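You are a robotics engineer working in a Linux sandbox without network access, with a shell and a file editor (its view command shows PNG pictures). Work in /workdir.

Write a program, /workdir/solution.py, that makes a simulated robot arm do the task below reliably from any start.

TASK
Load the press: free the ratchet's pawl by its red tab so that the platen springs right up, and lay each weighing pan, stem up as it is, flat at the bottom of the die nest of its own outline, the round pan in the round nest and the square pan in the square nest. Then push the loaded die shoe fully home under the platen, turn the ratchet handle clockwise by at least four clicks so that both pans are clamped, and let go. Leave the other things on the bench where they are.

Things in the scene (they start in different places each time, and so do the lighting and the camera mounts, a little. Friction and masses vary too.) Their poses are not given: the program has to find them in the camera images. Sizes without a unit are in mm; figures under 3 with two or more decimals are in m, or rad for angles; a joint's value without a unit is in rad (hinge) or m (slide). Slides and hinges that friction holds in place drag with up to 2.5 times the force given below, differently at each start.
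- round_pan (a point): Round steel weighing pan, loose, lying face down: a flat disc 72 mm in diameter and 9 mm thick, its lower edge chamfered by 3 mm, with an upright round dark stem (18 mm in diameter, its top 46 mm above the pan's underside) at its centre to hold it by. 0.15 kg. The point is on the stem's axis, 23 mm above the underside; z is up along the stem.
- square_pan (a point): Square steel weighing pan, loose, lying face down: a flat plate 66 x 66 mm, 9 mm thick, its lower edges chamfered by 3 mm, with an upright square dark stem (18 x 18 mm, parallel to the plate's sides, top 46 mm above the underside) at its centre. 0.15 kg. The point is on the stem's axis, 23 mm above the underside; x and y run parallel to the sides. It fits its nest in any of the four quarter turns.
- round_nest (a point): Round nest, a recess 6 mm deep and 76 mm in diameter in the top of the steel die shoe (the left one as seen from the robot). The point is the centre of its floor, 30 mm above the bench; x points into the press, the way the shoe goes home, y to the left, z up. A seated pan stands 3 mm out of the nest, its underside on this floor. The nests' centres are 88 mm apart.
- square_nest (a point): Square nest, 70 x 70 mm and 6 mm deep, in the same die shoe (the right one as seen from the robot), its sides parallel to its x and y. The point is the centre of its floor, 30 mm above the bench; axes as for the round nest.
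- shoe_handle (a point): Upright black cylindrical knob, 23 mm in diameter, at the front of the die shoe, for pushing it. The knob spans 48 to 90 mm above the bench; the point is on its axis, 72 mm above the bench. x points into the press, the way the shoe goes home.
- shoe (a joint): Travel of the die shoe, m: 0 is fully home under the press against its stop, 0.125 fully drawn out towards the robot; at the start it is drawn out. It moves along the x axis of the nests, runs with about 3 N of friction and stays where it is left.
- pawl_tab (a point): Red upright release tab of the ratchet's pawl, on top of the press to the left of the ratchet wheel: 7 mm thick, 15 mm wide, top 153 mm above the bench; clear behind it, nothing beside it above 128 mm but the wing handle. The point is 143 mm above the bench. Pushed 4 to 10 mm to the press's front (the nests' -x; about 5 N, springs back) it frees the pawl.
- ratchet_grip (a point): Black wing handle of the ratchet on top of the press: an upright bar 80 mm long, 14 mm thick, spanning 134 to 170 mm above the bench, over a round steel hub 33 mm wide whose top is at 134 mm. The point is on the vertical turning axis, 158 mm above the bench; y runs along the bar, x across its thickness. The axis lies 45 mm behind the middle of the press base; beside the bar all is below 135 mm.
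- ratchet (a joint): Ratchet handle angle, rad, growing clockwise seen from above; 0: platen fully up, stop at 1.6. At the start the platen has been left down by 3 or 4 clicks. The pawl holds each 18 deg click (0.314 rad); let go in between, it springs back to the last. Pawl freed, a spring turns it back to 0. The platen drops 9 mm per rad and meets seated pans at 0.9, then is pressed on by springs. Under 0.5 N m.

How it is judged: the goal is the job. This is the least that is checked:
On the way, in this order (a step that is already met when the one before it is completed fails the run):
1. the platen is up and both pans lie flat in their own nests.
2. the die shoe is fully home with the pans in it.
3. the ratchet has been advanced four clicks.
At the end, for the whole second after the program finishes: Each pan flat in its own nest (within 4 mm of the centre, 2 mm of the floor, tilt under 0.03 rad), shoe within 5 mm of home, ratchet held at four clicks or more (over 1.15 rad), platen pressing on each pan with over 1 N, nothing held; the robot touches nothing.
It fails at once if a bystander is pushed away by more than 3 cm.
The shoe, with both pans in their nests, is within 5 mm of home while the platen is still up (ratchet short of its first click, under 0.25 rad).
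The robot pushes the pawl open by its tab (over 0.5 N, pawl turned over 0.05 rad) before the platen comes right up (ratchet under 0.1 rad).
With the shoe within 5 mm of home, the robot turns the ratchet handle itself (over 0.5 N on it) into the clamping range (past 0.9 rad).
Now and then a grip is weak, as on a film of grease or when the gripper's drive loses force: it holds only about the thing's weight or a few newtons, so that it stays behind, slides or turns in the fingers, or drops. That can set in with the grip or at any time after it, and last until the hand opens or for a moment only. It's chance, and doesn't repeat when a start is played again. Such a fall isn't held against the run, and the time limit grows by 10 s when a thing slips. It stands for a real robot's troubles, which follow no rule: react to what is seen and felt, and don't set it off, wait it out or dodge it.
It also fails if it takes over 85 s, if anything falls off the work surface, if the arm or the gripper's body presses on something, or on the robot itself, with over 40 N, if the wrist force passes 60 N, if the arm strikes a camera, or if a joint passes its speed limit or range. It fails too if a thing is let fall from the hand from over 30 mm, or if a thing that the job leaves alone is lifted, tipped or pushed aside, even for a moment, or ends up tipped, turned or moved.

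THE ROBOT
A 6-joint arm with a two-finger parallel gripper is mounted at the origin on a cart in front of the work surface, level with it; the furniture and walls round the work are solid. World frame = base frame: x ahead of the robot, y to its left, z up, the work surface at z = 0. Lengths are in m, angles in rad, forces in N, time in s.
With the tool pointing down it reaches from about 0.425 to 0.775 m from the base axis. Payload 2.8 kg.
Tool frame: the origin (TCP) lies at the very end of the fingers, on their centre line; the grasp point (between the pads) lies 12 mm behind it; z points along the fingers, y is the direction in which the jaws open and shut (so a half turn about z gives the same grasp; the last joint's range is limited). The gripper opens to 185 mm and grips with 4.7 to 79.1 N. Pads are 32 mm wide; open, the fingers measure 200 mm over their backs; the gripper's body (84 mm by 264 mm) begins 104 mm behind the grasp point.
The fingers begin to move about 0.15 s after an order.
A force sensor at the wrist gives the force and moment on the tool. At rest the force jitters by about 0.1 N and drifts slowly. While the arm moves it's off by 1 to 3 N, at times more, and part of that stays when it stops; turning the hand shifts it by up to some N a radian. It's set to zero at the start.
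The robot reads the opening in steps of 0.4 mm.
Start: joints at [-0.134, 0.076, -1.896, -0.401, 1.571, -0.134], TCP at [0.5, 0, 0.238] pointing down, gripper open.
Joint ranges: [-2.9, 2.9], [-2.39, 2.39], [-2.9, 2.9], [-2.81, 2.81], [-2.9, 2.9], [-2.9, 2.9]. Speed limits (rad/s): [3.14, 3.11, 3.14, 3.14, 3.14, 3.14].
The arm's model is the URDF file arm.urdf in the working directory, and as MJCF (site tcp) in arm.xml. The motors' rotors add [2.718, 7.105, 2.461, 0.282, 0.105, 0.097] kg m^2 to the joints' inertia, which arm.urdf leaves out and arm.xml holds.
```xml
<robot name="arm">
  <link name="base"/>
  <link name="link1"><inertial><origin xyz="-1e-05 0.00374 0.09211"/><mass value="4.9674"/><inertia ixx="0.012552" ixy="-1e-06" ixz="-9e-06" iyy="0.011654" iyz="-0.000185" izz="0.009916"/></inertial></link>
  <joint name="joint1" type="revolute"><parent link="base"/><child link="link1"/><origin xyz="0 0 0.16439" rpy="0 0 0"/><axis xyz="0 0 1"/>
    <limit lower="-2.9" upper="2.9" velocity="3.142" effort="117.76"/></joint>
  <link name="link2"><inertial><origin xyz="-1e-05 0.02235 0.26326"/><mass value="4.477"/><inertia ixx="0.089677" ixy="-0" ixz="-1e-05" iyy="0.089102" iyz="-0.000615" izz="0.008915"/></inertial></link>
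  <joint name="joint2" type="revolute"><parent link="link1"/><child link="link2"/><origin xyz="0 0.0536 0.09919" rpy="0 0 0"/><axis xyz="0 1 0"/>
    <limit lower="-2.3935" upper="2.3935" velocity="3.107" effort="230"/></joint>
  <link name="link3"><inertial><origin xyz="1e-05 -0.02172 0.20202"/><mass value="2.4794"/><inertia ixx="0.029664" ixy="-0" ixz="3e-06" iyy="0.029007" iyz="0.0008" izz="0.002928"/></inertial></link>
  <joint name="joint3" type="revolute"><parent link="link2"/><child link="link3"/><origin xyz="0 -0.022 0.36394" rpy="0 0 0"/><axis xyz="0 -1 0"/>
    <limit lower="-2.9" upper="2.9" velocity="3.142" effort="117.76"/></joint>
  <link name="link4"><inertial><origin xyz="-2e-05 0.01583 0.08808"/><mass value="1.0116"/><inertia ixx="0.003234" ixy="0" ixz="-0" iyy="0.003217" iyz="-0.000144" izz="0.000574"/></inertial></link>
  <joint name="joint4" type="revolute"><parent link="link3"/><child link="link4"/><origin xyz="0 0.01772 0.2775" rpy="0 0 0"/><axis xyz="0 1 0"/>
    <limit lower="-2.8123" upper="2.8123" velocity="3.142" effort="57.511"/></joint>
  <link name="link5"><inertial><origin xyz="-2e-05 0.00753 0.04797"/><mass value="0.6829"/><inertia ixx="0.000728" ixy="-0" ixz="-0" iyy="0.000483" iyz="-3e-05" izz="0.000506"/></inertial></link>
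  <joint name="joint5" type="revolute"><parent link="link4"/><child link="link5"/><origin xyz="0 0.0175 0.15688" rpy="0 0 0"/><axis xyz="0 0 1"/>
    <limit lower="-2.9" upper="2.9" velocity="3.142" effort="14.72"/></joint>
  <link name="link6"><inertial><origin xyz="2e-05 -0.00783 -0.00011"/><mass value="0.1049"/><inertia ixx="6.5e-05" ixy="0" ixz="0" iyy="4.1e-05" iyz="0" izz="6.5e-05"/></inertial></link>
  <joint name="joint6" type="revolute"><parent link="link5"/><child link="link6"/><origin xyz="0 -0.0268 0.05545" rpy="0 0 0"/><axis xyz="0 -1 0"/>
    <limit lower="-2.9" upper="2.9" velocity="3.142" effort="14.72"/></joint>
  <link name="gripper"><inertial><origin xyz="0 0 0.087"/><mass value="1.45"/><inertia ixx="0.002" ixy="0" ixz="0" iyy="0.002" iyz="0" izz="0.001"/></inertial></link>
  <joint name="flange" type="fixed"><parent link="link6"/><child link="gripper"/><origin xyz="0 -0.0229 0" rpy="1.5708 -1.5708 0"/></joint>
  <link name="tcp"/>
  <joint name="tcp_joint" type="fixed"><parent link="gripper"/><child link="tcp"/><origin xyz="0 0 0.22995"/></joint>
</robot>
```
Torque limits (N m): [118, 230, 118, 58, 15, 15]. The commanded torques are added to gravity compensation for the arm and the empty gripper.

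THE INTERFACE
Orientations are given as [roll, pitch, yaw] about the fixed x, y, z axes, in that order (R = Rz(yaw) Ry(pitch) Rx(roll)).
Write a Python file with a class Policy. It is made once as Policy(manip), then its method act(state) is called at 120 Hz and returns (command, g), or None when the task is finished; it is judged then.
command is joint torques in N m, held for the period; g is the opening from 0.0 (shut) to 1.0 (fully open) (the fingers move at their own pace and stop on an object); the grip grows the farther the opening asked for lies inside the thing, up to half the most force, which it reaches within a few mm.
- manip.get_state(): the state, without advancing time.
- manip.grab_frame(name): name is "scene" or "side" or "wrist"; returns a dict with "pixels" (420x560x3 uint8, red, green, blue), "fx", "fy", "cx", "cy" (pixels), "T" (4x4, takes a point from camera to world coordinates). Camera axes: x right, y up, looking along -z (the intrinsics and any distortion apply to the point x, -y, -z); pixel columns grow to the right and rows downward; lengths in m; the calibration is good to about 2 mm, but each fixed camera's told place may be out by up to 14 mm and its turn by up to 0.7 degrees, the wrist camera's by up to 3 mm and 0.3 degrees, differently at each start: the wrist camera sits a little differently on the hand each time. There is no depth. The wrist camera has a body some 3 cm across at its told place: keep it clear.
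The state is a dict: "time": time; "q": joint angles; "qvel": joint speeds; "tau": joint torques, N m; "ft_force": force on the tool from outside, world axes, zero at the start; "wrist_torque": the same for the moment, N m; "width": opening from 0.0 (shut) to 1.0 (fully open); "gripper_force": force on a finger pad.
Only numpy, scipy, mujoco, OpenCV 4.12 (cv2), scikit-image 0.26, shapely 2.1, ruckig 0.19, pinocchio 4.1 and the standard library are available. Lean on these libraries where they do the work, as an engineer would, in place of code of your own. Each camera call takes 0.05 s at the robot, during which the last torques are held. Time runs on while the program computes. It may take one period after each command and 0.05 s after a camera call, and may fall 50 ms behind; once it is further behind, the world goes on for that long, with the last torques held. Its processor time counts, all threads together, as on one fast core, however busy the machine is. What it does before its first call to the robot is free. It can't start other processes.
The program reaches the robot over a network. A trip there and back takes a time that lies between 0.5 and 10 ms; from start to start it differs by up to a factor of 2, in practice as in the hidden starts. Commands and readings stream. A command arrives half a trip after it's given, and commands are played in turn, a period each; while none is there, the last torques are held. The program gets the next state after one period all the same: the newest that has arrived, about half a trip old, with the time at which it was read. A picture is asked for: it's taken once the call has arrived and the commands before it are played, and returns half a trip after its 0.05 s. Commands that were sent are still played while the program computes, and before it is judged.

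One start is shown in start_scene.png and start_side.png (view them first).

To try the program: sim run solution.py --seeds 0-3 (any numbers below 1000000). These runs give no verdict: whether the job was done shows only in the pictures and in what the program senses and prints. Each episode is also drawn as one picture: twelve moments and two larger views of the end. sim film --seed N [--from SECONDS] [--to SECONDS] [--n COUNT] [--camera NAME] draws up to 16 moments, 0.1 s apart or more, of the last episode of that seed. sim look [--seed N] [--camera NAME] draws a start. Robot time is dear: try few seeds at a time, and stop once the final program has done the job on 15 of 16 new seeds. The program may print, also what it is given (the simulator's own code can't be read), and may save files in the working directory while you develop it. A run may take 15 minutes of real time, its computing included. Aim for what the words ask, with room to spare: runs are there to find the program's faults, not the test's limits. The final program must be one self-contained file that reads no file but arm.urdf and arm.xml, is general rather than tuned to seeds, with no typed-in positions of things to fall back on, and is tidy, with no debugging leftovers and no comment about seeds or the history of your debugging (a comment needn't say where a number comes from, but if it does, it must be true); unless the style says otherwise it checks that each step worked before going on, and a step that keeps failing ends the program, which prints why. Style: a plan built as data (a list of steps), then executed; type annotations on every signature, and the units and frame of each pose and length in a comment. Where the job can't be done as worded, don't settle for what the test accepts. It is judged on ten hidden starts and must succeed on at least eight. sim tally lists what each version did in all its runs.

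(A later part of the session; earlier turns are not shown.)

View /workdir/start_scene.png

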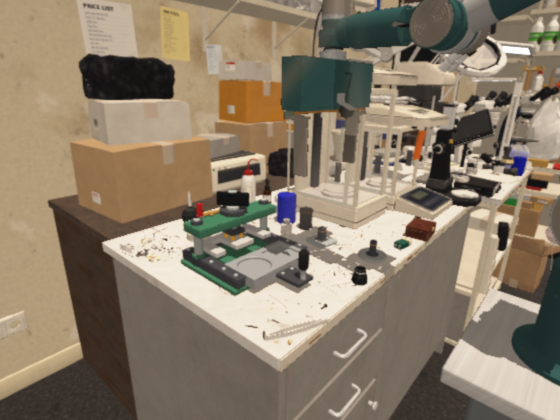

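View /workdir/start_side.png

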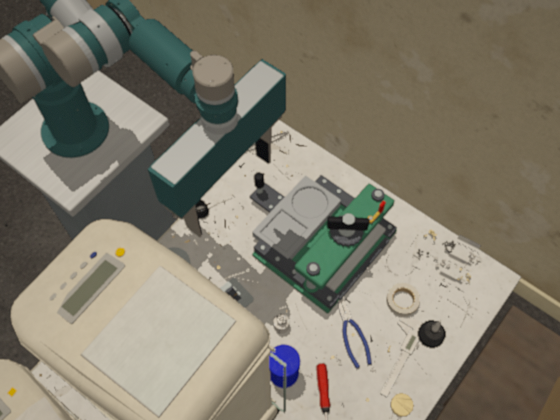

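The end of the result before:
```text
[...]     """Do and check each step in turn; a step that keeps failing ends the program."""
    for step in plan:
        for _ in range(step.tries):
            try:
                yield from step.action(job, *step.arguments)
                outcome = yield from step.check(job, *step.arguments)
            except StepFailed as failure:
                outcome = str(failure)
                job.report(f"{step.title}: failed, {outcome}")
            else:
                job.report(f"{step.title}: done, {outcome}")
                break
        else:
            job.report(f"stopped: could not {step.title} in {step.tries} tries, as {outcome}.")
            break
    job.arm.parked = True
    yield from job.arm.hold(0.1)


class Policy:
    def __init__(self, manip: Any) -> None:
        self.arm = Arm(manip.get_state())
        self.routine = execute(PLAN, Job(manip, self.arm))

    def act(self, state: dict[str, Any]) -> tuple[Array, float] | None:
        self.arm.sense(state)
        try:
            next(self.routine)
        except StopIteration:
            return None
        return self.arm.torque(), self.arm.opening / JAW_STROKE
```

```bash
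cd /workdir; sim run solution.py --seeds 100-103
```

```text
seed 100: ran (44.73 s, 0.84 s of it while the program computed)
  peaks (forces smoothed over 0.04 s; joint_speed as a share of its limit): {'wrist_N': 20.44, 'joint_speed': 0.75}
  printed:
      5.0 s  find the press and the pans: done, shoe 121.8 mm out, ratchet at 1.27 rad
      9.8 s  free the pawl: done, ratchet at 0.01 rad
     20.0 s  load the round pan: done, 0.3 mm off centre
     29.1 s  load the square pan: done, 0.3 mm off centre
     34.8 s  push the shoe home: done, shoe -0.2 mm out
     43.3 s  clamp the pans: done, ratchet at 1.24 rad
seed 101: ran (44.94 s, 0.82 s of it while the program computed)
  peaks (forces smoothed over 0.04 s; joint_speed as a share of its limit): {'wrist_N': 18.73, 'joint_speed': 0.73}
  printed:
      5.0 s  find the press and the pans: done, shoe 122.9 mm out, ratchet at 1.24 rad
      9.8 s  free the pawl: done, ratchet at 0.00 rad
     20.4 s  load the round pan: done, 0.2 mm off centre
     25.9 s  the square pan has slid 8 mm in the jaws
     29.3 s  load the square pan: done, 0.7 mm off centre
     35.0 s  push the shoe home: done, shoe -0.1 mm out
     43.5 s  clamp the pans: done, ratchet at 1.24 rad
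seed 102: ran (45.07 s, 0.84 s of it while the program computed)
  peaks (forces smoothed over 0.04 s; joint_speed as a share of its limit): {'wrist_N': 19.09, 'joint_speed': 0.74}
  printed:
      5.0 s  find the press and the pans: done, shoe 123.3 mm out, ratchet at 0.94 rad
      9.8 s  free the pawl: done, ratchet at 0.01 rad
     20.3 s  load the round pan: done, 0.6 mm off centre
     29.4 s  load the square pan: done, 0.2 mm off centre
     35.2 s  push the shoe home: done, shoe -0.1 mm out
     43.6 s  clamp the pans: done, ratchet at 1.24 rad
seed 103: ran (45.77 s, 1.0 s of it while the program computed)
  peaks (forces smoothed over 0.04 s; joint_speed as a share of its limit): {'wrist_N': 16.84, 'joint_speed': 0.72}
  printed:
      5.3 s  find the press and the pans: done, shoe 114.3 mm out, ratchet at 0.94 rad
     10.1 s  free the pawl: done, ratchet at -0.01 rad
     20.3 s  load the round pan: done, 0.2 mm off centre
     30.2 s  load the square pan: done, 0.7 mm off centre
     35.9 s  push the shoe home: done, shoe 0.0 mm out
     44.3 s  clamp the pans: done, ratchet at 1.24 rad
seed 100 drawn, picture: /workdir/pics/film_10_100.png
seed 101 drawn, picture: /workdir/pics/film_10_101.png
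seed 102 drawn, picture: /workdir/pics/film_10_102.png
seed 103 drawn, picture: /workdir/pics/film_10_103.png
4 run
```

View /workdir/pics/film_10_101.png

```bash
cd /workdir; sim tally; md5sum solution.py; ls pics | grep film
```

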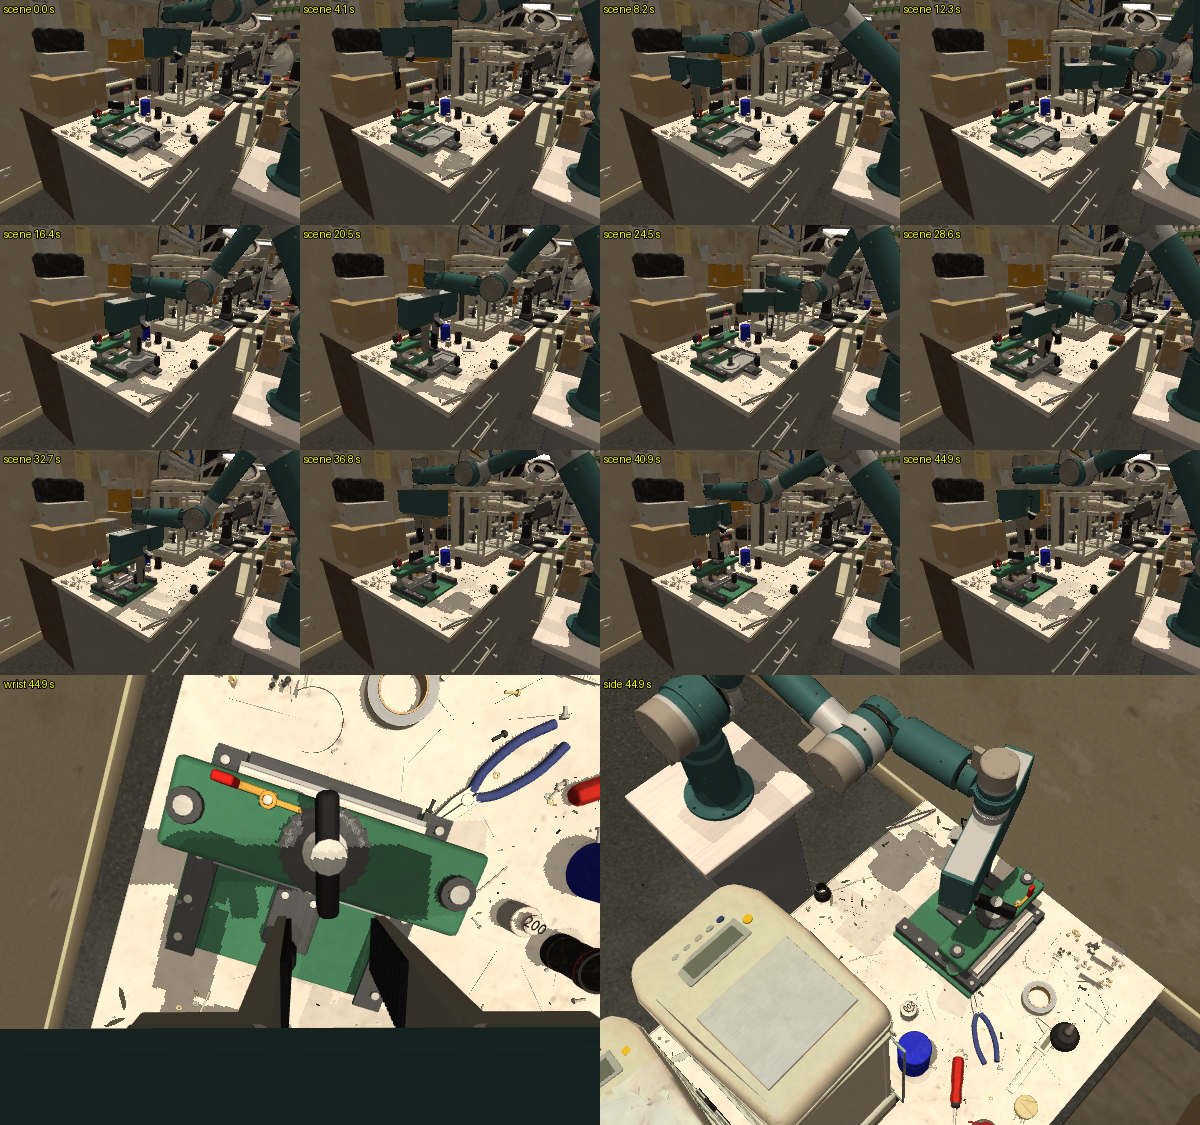

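```text
version 1, dev/survey.py: 1 runs, on seeds 0; peak wrist force 2 N, highest fall 0 mm, largest shift of a thing to be left alone 0 mm
version 2, dev/dbg.py: 3 runs, on seeds 0,4-5; peak wrist force 23 N, highest fall 0 mm, largest shift of a thing to be left alone 0 mm
version 3, dev/dbg_inj.py: 1 runs, on seeds 9; peak wrist force 25 N, highest fall 3 mm, largest shift of a thing to be left alone 0 mm
version 4, dev/dbg_inj.py: 1 runs, on seeds 13; peak wrist force 19 N, highest fall 2 mm, largest shift of a thing to be left alone 0 mm
version 5, solution.py as it stands: 4 runs, on seeds 100-103; peak wrist force 20 N, highest fall 0 mm, largest shift of a thing to be left alone 0 mm
ed32a56017fcd00ce741ef48dc8f248f  solution.py
film_10_100.png
film_10_101.png
film_10_102.png
film_10_103.png
film_1_0.png
film_2_0.png
film_4_4.png
film_4_5.png
film_5_9.png
film_6_13.png
```

```bash
cd /workdir; sim run solution.py --seeds 104-107
```

```text
seed 104: ran (46.7 s, 1.67 s of it while the program computed)
  peaks (forces smoothed over 0.04 s; joint_speed as a share of its limit): {'wrist_N': 18.55, 'joint_speed': 0.75}
  printed:
      5.8 s  find the press and the pans: done, shoe 121.0 mm out, ratchet at 1.24 rad
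     10.6 s  free the pawl: done, ratchet at 0.00 rad
     21.6 s  load the round pan: done, 0.5 mm off centre
     28.1 s  the square pan has slid 10 mm in the jaws
     31.1 s  load the square pan: done, 0.5 mm off centre
     36.8 s  push the shoe home: done, shoe 0.1 mm out
     45.2 s  clamp the pans: done, ratchet at 1.23 rad
seed 105: ran (46.0 s, 1.29 s of it while the program computed)
  peaks (forces smoothed over 0.04 s; joint_speed as a share of its limit): {'wrist_N': 19.1, 'joint_speed': 0.74}
  printed:
      5.5 s  find the press and the pans: done, shoe 123.1 mm out, ratchet at 0.93 rad
     10.3 s  free the pawl: done, ratchet at -0.00 rad
     20.8 s  load the round pan: done, 0.4 mm off centre
     30.3 s  load the square pan: done, 0.2 mm off centre
     36.1 s  push the shoe home: done, shoe -0.1 mm out
     44.5 s  clamp the pans: done, ratchet at 1.24 rad
seed 106: ran (45.42 s, 1.31 s of it while the program computed)
  peaks (forces smoothed over 0.04 s; joint_speed as a share of its limit): {'wrist_N': 19.47, 'joint_speed': 0.73}
  printed:
      5.5 s  find the press and the pans: done, shoe 114.8 mm out, ratchet at 0.93 rad
     10.3 s  free the pawl: done, ratchet at -0.00 rad
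     21.2 s  load the round pan: done, 0.1 mm off centre
     29.9 s  load the square pan: done, 0.4 mm off centre
     35.5 s  push the shoe home: done, shoe -0.1 mm out
     44.0 s  clamp the pans: done, ratchet at 1.24 rad
seed 107: ran (54.68 s, 2.3 s of it while the program computed)
  peaks (forces smoothed over 0.04 s; joint_speed as a share of its limit): {'wrist_N': 18.5, 'joint_speed': 0.73}
  printed:
      6.2 s  find the press and the pans: done, shoe 116.2 mm out, ratchet at 0.93 rad
     11.0 s  free the pawl: done, ratchet at 0.00 rad
     21.7 s  load the round pan: done, 0.4 mm off centre
     25.8 s  load the square pan: failed, the grip on the square pan gave way
     26.4 s  load the square pan: failed, the square pan is not where it was seen
     39.1 s  load the square pan: done, 0.5 mm off centre
     44.8 s  push the shoe home: done, shoe 0.0 mm out
     53.2 s  clamp the pans: done, ratchet at 1.24 rad
seed 104 drawn, picture: /workdir/pics/film_14_104.png
seed 105 drawn, picture: /workdir/pics/film_14_105.png
seed 106 drawn, picture: /workdir/pics/film_14_106.png
seed 107 drawn, picture: /workdir/pics/film_14_107.png
4 run
```

```bash
cd /workdir; sim film --seed 107 --from 24.2 --to 26.4 --n 12 --camera wrist | tee dev/o.txt; cp $(grep -o '/workdir/pics/.*png' dev/o.txt) dev/a.png
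```

View /workdir/dev/a.png

```text
picture: /workdir/pics/part_0_107.png
```

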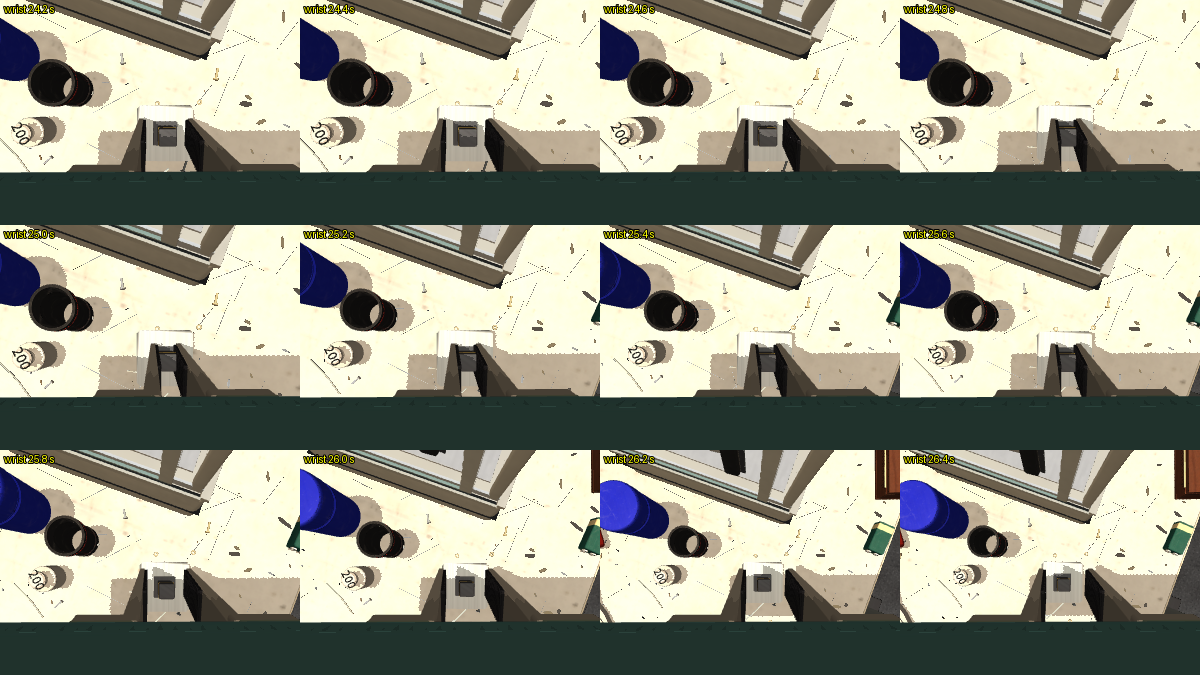

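```bash
cd /workdir; sim run solution.py --seeds 108-111
```

```text
seed 108: ran (52.0 s, 1.16 s of it while the program computed)
  peaks (forces smoothed over 0.04 s; joint_speed as a share of its limit): {'wrist_N': 18.07, 'joint_speed': 0.74}
  printed:
      5.3 s  find the press and the pans: done, shoe 117.1 mm out, ratchet at 0.93 rad
     10.1 s  free the pawl: done, ratchet at -0.00 rad
     15.3 s  load the round pan: failed, the grip on the round pan gave way
     18.5 s  load the round pan: failed, the grip on the round pan gave way
     27.2 s  load the round pan: done, 0.2 mm off centre
     36.4 s  load the square pan: done, 0.4 mm off centre
     42.1 s  push the shoe home: done, shoe -0.2 mm out
     50.5 s  clamp the pans: done, ratchet at 1.24 rad
seed 109: ran (48.8 s, 1.4 s of it while the program computed)
  peaks (forces smoothed over 0.04 s; joint_speed as a share of its limit): {'wrist_N': 17.5, 'joint_speed': 0.74}
  printed:
      5.6 s  find the press and the pans: done, shoe 112.2 mm out, ratchet at 0.93 rad
     10.4 s  free the pawl: done, ratchet at -0.00 rad
     20.6 s  load the round pan: done, 0.4 mm off centre
     24.8 s  load the square pan: failed, the grip on the square pan gave way
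     29.9 s  the square pan has slid 7 mm in the jaws
     33.3 s  load the square pan: done, 0.9 mm off centre
     38.9 s  push the shoe home: done, shoe -0.1 mm out
     47.3 s  clamp the pans: done, ratchet at 1.24 rad
seed 110: ran (46.06 s, 1.23 s of it while the program computed)
  peaks (forces smoothed over 0.04 s; joint_speed as a share of its limit): {'wrist_N': 18.72, 'joint_speed': 0.73}
  printed:
      5.4 s  find the press and the pans: done, shoe 111.0 mm out, ratchet at 1.24 rad
     10.3 s  free the pawl: done, ratchet at -0.00 rad
     21.4 s  load the round pan: done, 0.3 mm off centre
     30.6 s  load the square pan: done, 0.5 mm off centre
     36.1 s  push the shoe home: done, shoe -0.1 mm out
     44.6 s  clamp the pans: done, ratchet at 1.24 rad
seed 111: ran (46.28 s, 1.55 s of it while the program computed)
  peaks (forces smoothed over 0.04 s; joint_speed as a share of its limit): {'wrist_N': 16.85, 'joint_speed': 0.73}
  printed:
      5.8 s  find the press and the pans: done, shoe 121.8 mm out, ratchet at 0.93 rad
     10.6 s  free the pawl: done, ratchet at 0.01 rad
     21.0 s  load the round pan: done, 0.3 mm off centre
     30.6 s  load the square pan: done, 0.6 mm off centre
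     36.4 s  push the shoe home: done, shoe -0.1 mm out
     44.8 s  clamp the pans: done, ratchet at 1.24 rad
seed 108 drawn, picture: /workdir/pics/film_18_108.png
seed 109 drawn, picture: /workdir/pics/film_18_109.png
seed 110 drawn, picture: /workdir/pics/film_18_110.png
seed 111 drawn, picture: /workdir/pics/film_18_111.png
4 run
```

```bash
cd /workdir; sim run solution.py --seeds 112-115; sim tally; md5sum solution.py; python -c "
import cv2,glob,numpy as np
I=[]
for s in range(100,116):
    a=cv2.imread(glob.glob(f'pics/film_*_{s}.png')[0])
    t=np.hstack([cv2.resize(a[715:1015,140:520],(280,220),interpolation=3),cv2.resize(a[520:630,960:1060],(200,220),interpolation=2)]);cv2.putText(t,str(s),(3,18),0,.6,(0,0,255),2);I.append(t)
cv2.imwrite('dev/a.png',np.vstack([np.hstack(I[i:i+4]) for i in range(0,16,4)]))"
```

View /workdir/dev/a.png

```text
seed 112: ran (54.03 s, 1.5 s of it while the program computed)
  peaks (forces smoothed over 0.04 s; joint_speed as a share of its limit): {'wrist_N': 17.75, 'joint_speed': 0.75}
  printed:
      5.6 s  find the press and the pans: done, shoe 122.3 mm out, ratchet at 0.93 rad
     10.4 s  free the pawl: done, ratchet at 0.00 rad
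     21.5 s  load the round pan: done, 0.4 mm off centre
     26.2 s  load the square pan: failed, the grip on the square pan gave way
     29.4 s  load the square pan: failed, the grip on the square pan gave way
     38.3 s  load the square pan: done, 0.6 mm off centre
     44.1 s  push the shoe home: done, shoe -0.1 mm out
     52.5 s  clamp the pans: done, ratchet at 1.24 rad
seed 113: ran (46.51 s, 1.22 s of it while the program computed)
  peaks (forces smoothed over 0.04 s; joint_speed as a share of its limit): {'wrist_N': 18.2, 'joint_speed': 0.73}
  printed:
      5.4 s  find the press and the pans: done, shoe 117.4 mm out, ratchet at 1.25 rad
     10.2 s  free the pawl: done, ratchet at -0.01 rad
     20.9 s  load the round pan: done, 0.2 mm off centre
     27.5 s  the square pan has slid 8 mm in the jaws
     30.9 s  load the square pan: done, 0.3 mm off centre
     36.6 s  push the shoe home: done, shoe -0.1 mm out
     45.0 s  clamp the pans: done, ratchet at 1.24 rad
seed 114: ran (46.17 s, 1.18 s of it while the program computed)
  peaks (forces smoothed over 0.04 s; joint_speed as a share of its limit): {'wrist_N': 18.49, 'joint_speed': 0.72}
  printed:
      5.4 s  find the press and the pans: done, shoe 116.4 mm out, ratchet at 1.25 rad
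     10.2 s  free the pawl: done, ratchet at 0.00 rad
     20.7 s  load the round pan: done, 0.6 mm off centre
     30.6 s  load the square pan: done, 0.8 mm off centre
     36.3 s  push the shoe home: done, shoe 0.1 mm out
     44.7 s  clamp the pans: done, ratchet at 1.24 rad
seed 115: ran (46.44 s, 1.05 s of it while the program computed)
  peaks (forces smoothed over 0.04 s; joint_speed as a share of its limit): {'wrist_N': 17.56, 'joint_speed': 0.72}
  printed:
      5.3 s  find the press and the pans: done, shoe 119.3 mm out, ratchet at 0.93 rad
     10.1 s  free the pawl: done, ratchet at -0.00 rad
     21.2 s  load the round pan: done, 0.6 mm off centre
     30.8 s  load the square pan: done, 1.1 mm off centre
     36.5 s  push the shoe home: done, shoe -0.0 mm out
     45.0 s  clamp the pans: done, ratchet at 1.24 rad
seed 112 drawn, picture: /workdir/pics/film_22_112.png
seed 113 drawn, picture: /workdir/pics/film_22_113.png
seed 114 drawn, picture: /workdir/pics/film_22_114.png
seed 115 drawn, picture: /workdir/pics/film_22_115.png
4 run
version 1, dev/survey.py: 1 runs, on seeds 0; peak wrist force 2 N, highest fall 0 mm, largest shift of a thing to be left alone 0 mm
version 2, dev/dbg.py: 3 runs, on seeds 0,4-5; peak wrist force 23 N, highest fall 0 mm, largest shift of a thing to be left alone 0 mm
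version 3, dev/dbg_inj.py: 1 runs, on seeds 9; peak wrist force 25 N, highest fall 3 mm, largest shift of a thing to be left alone 0 mm
version 4, dev/dbg_inj.py: 1 runs, on seeds 13; peak wrist force 19 N, highest fall 2 mm, largest shift of a thing to be left alone 0 mm
version 5, solution.py as it stands: 16 runs, on seeds 100-115; peak wrist force 20 N, highest fall 16 mm, largest shift of a thing to be left alone 0 mm
ed32a56017fcd00ce741ef48dc8f248f  solution.py
```

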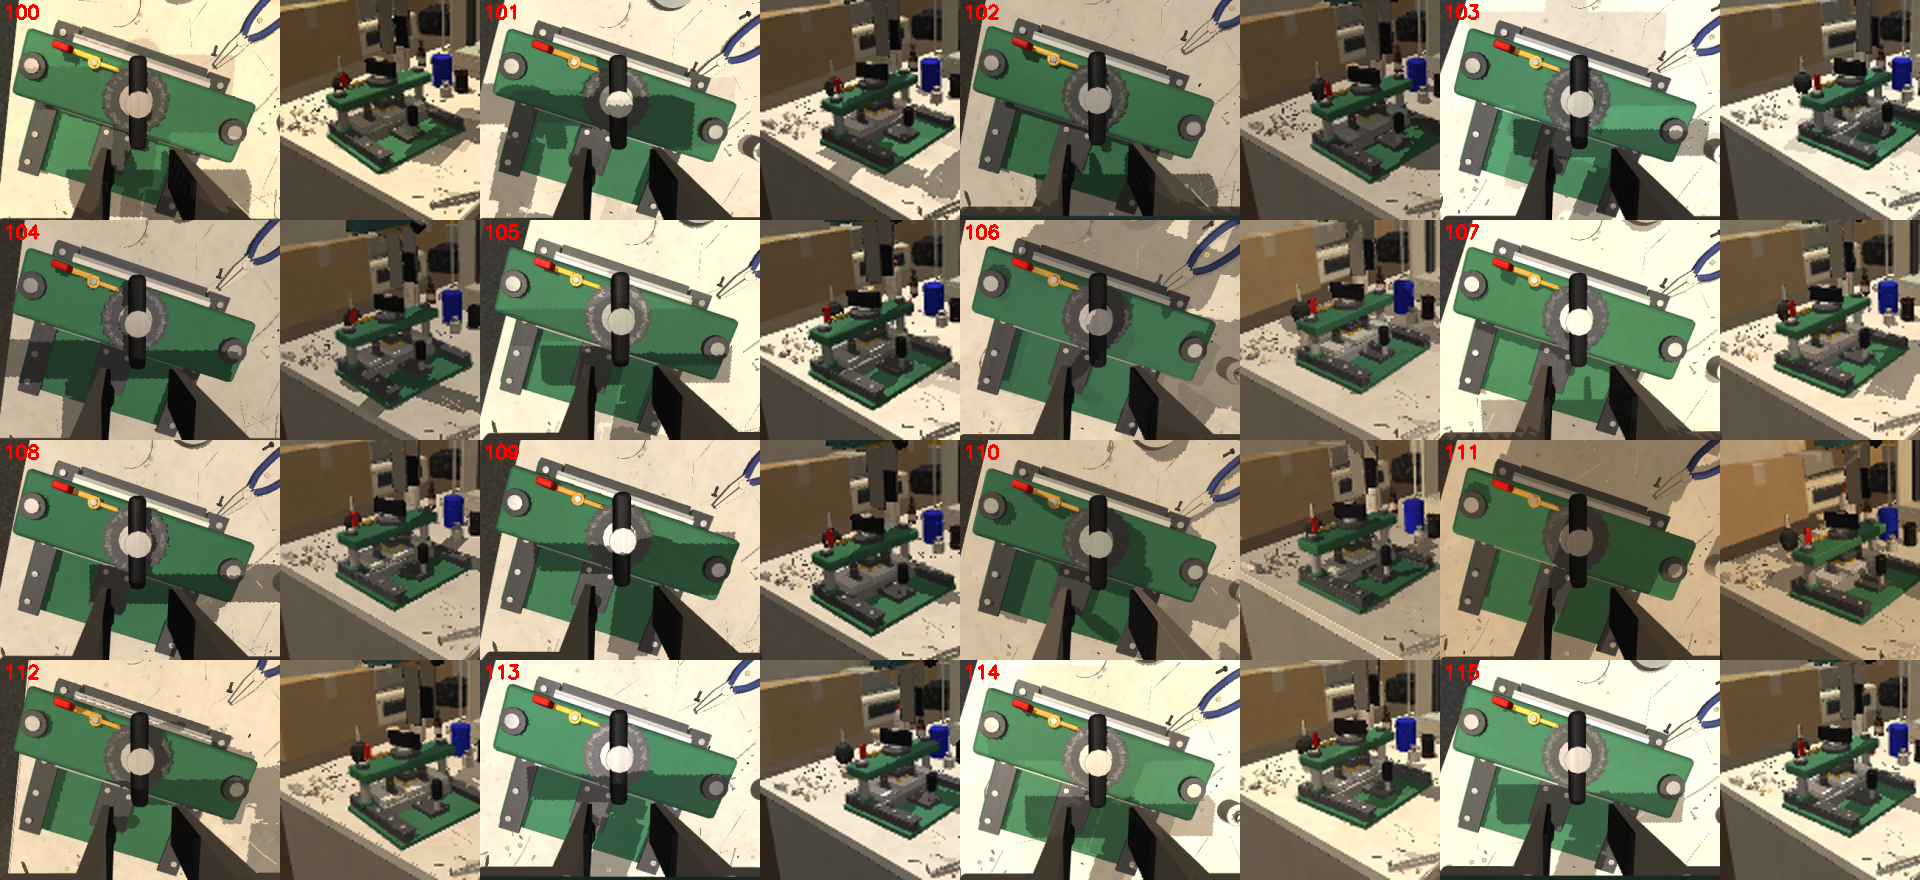

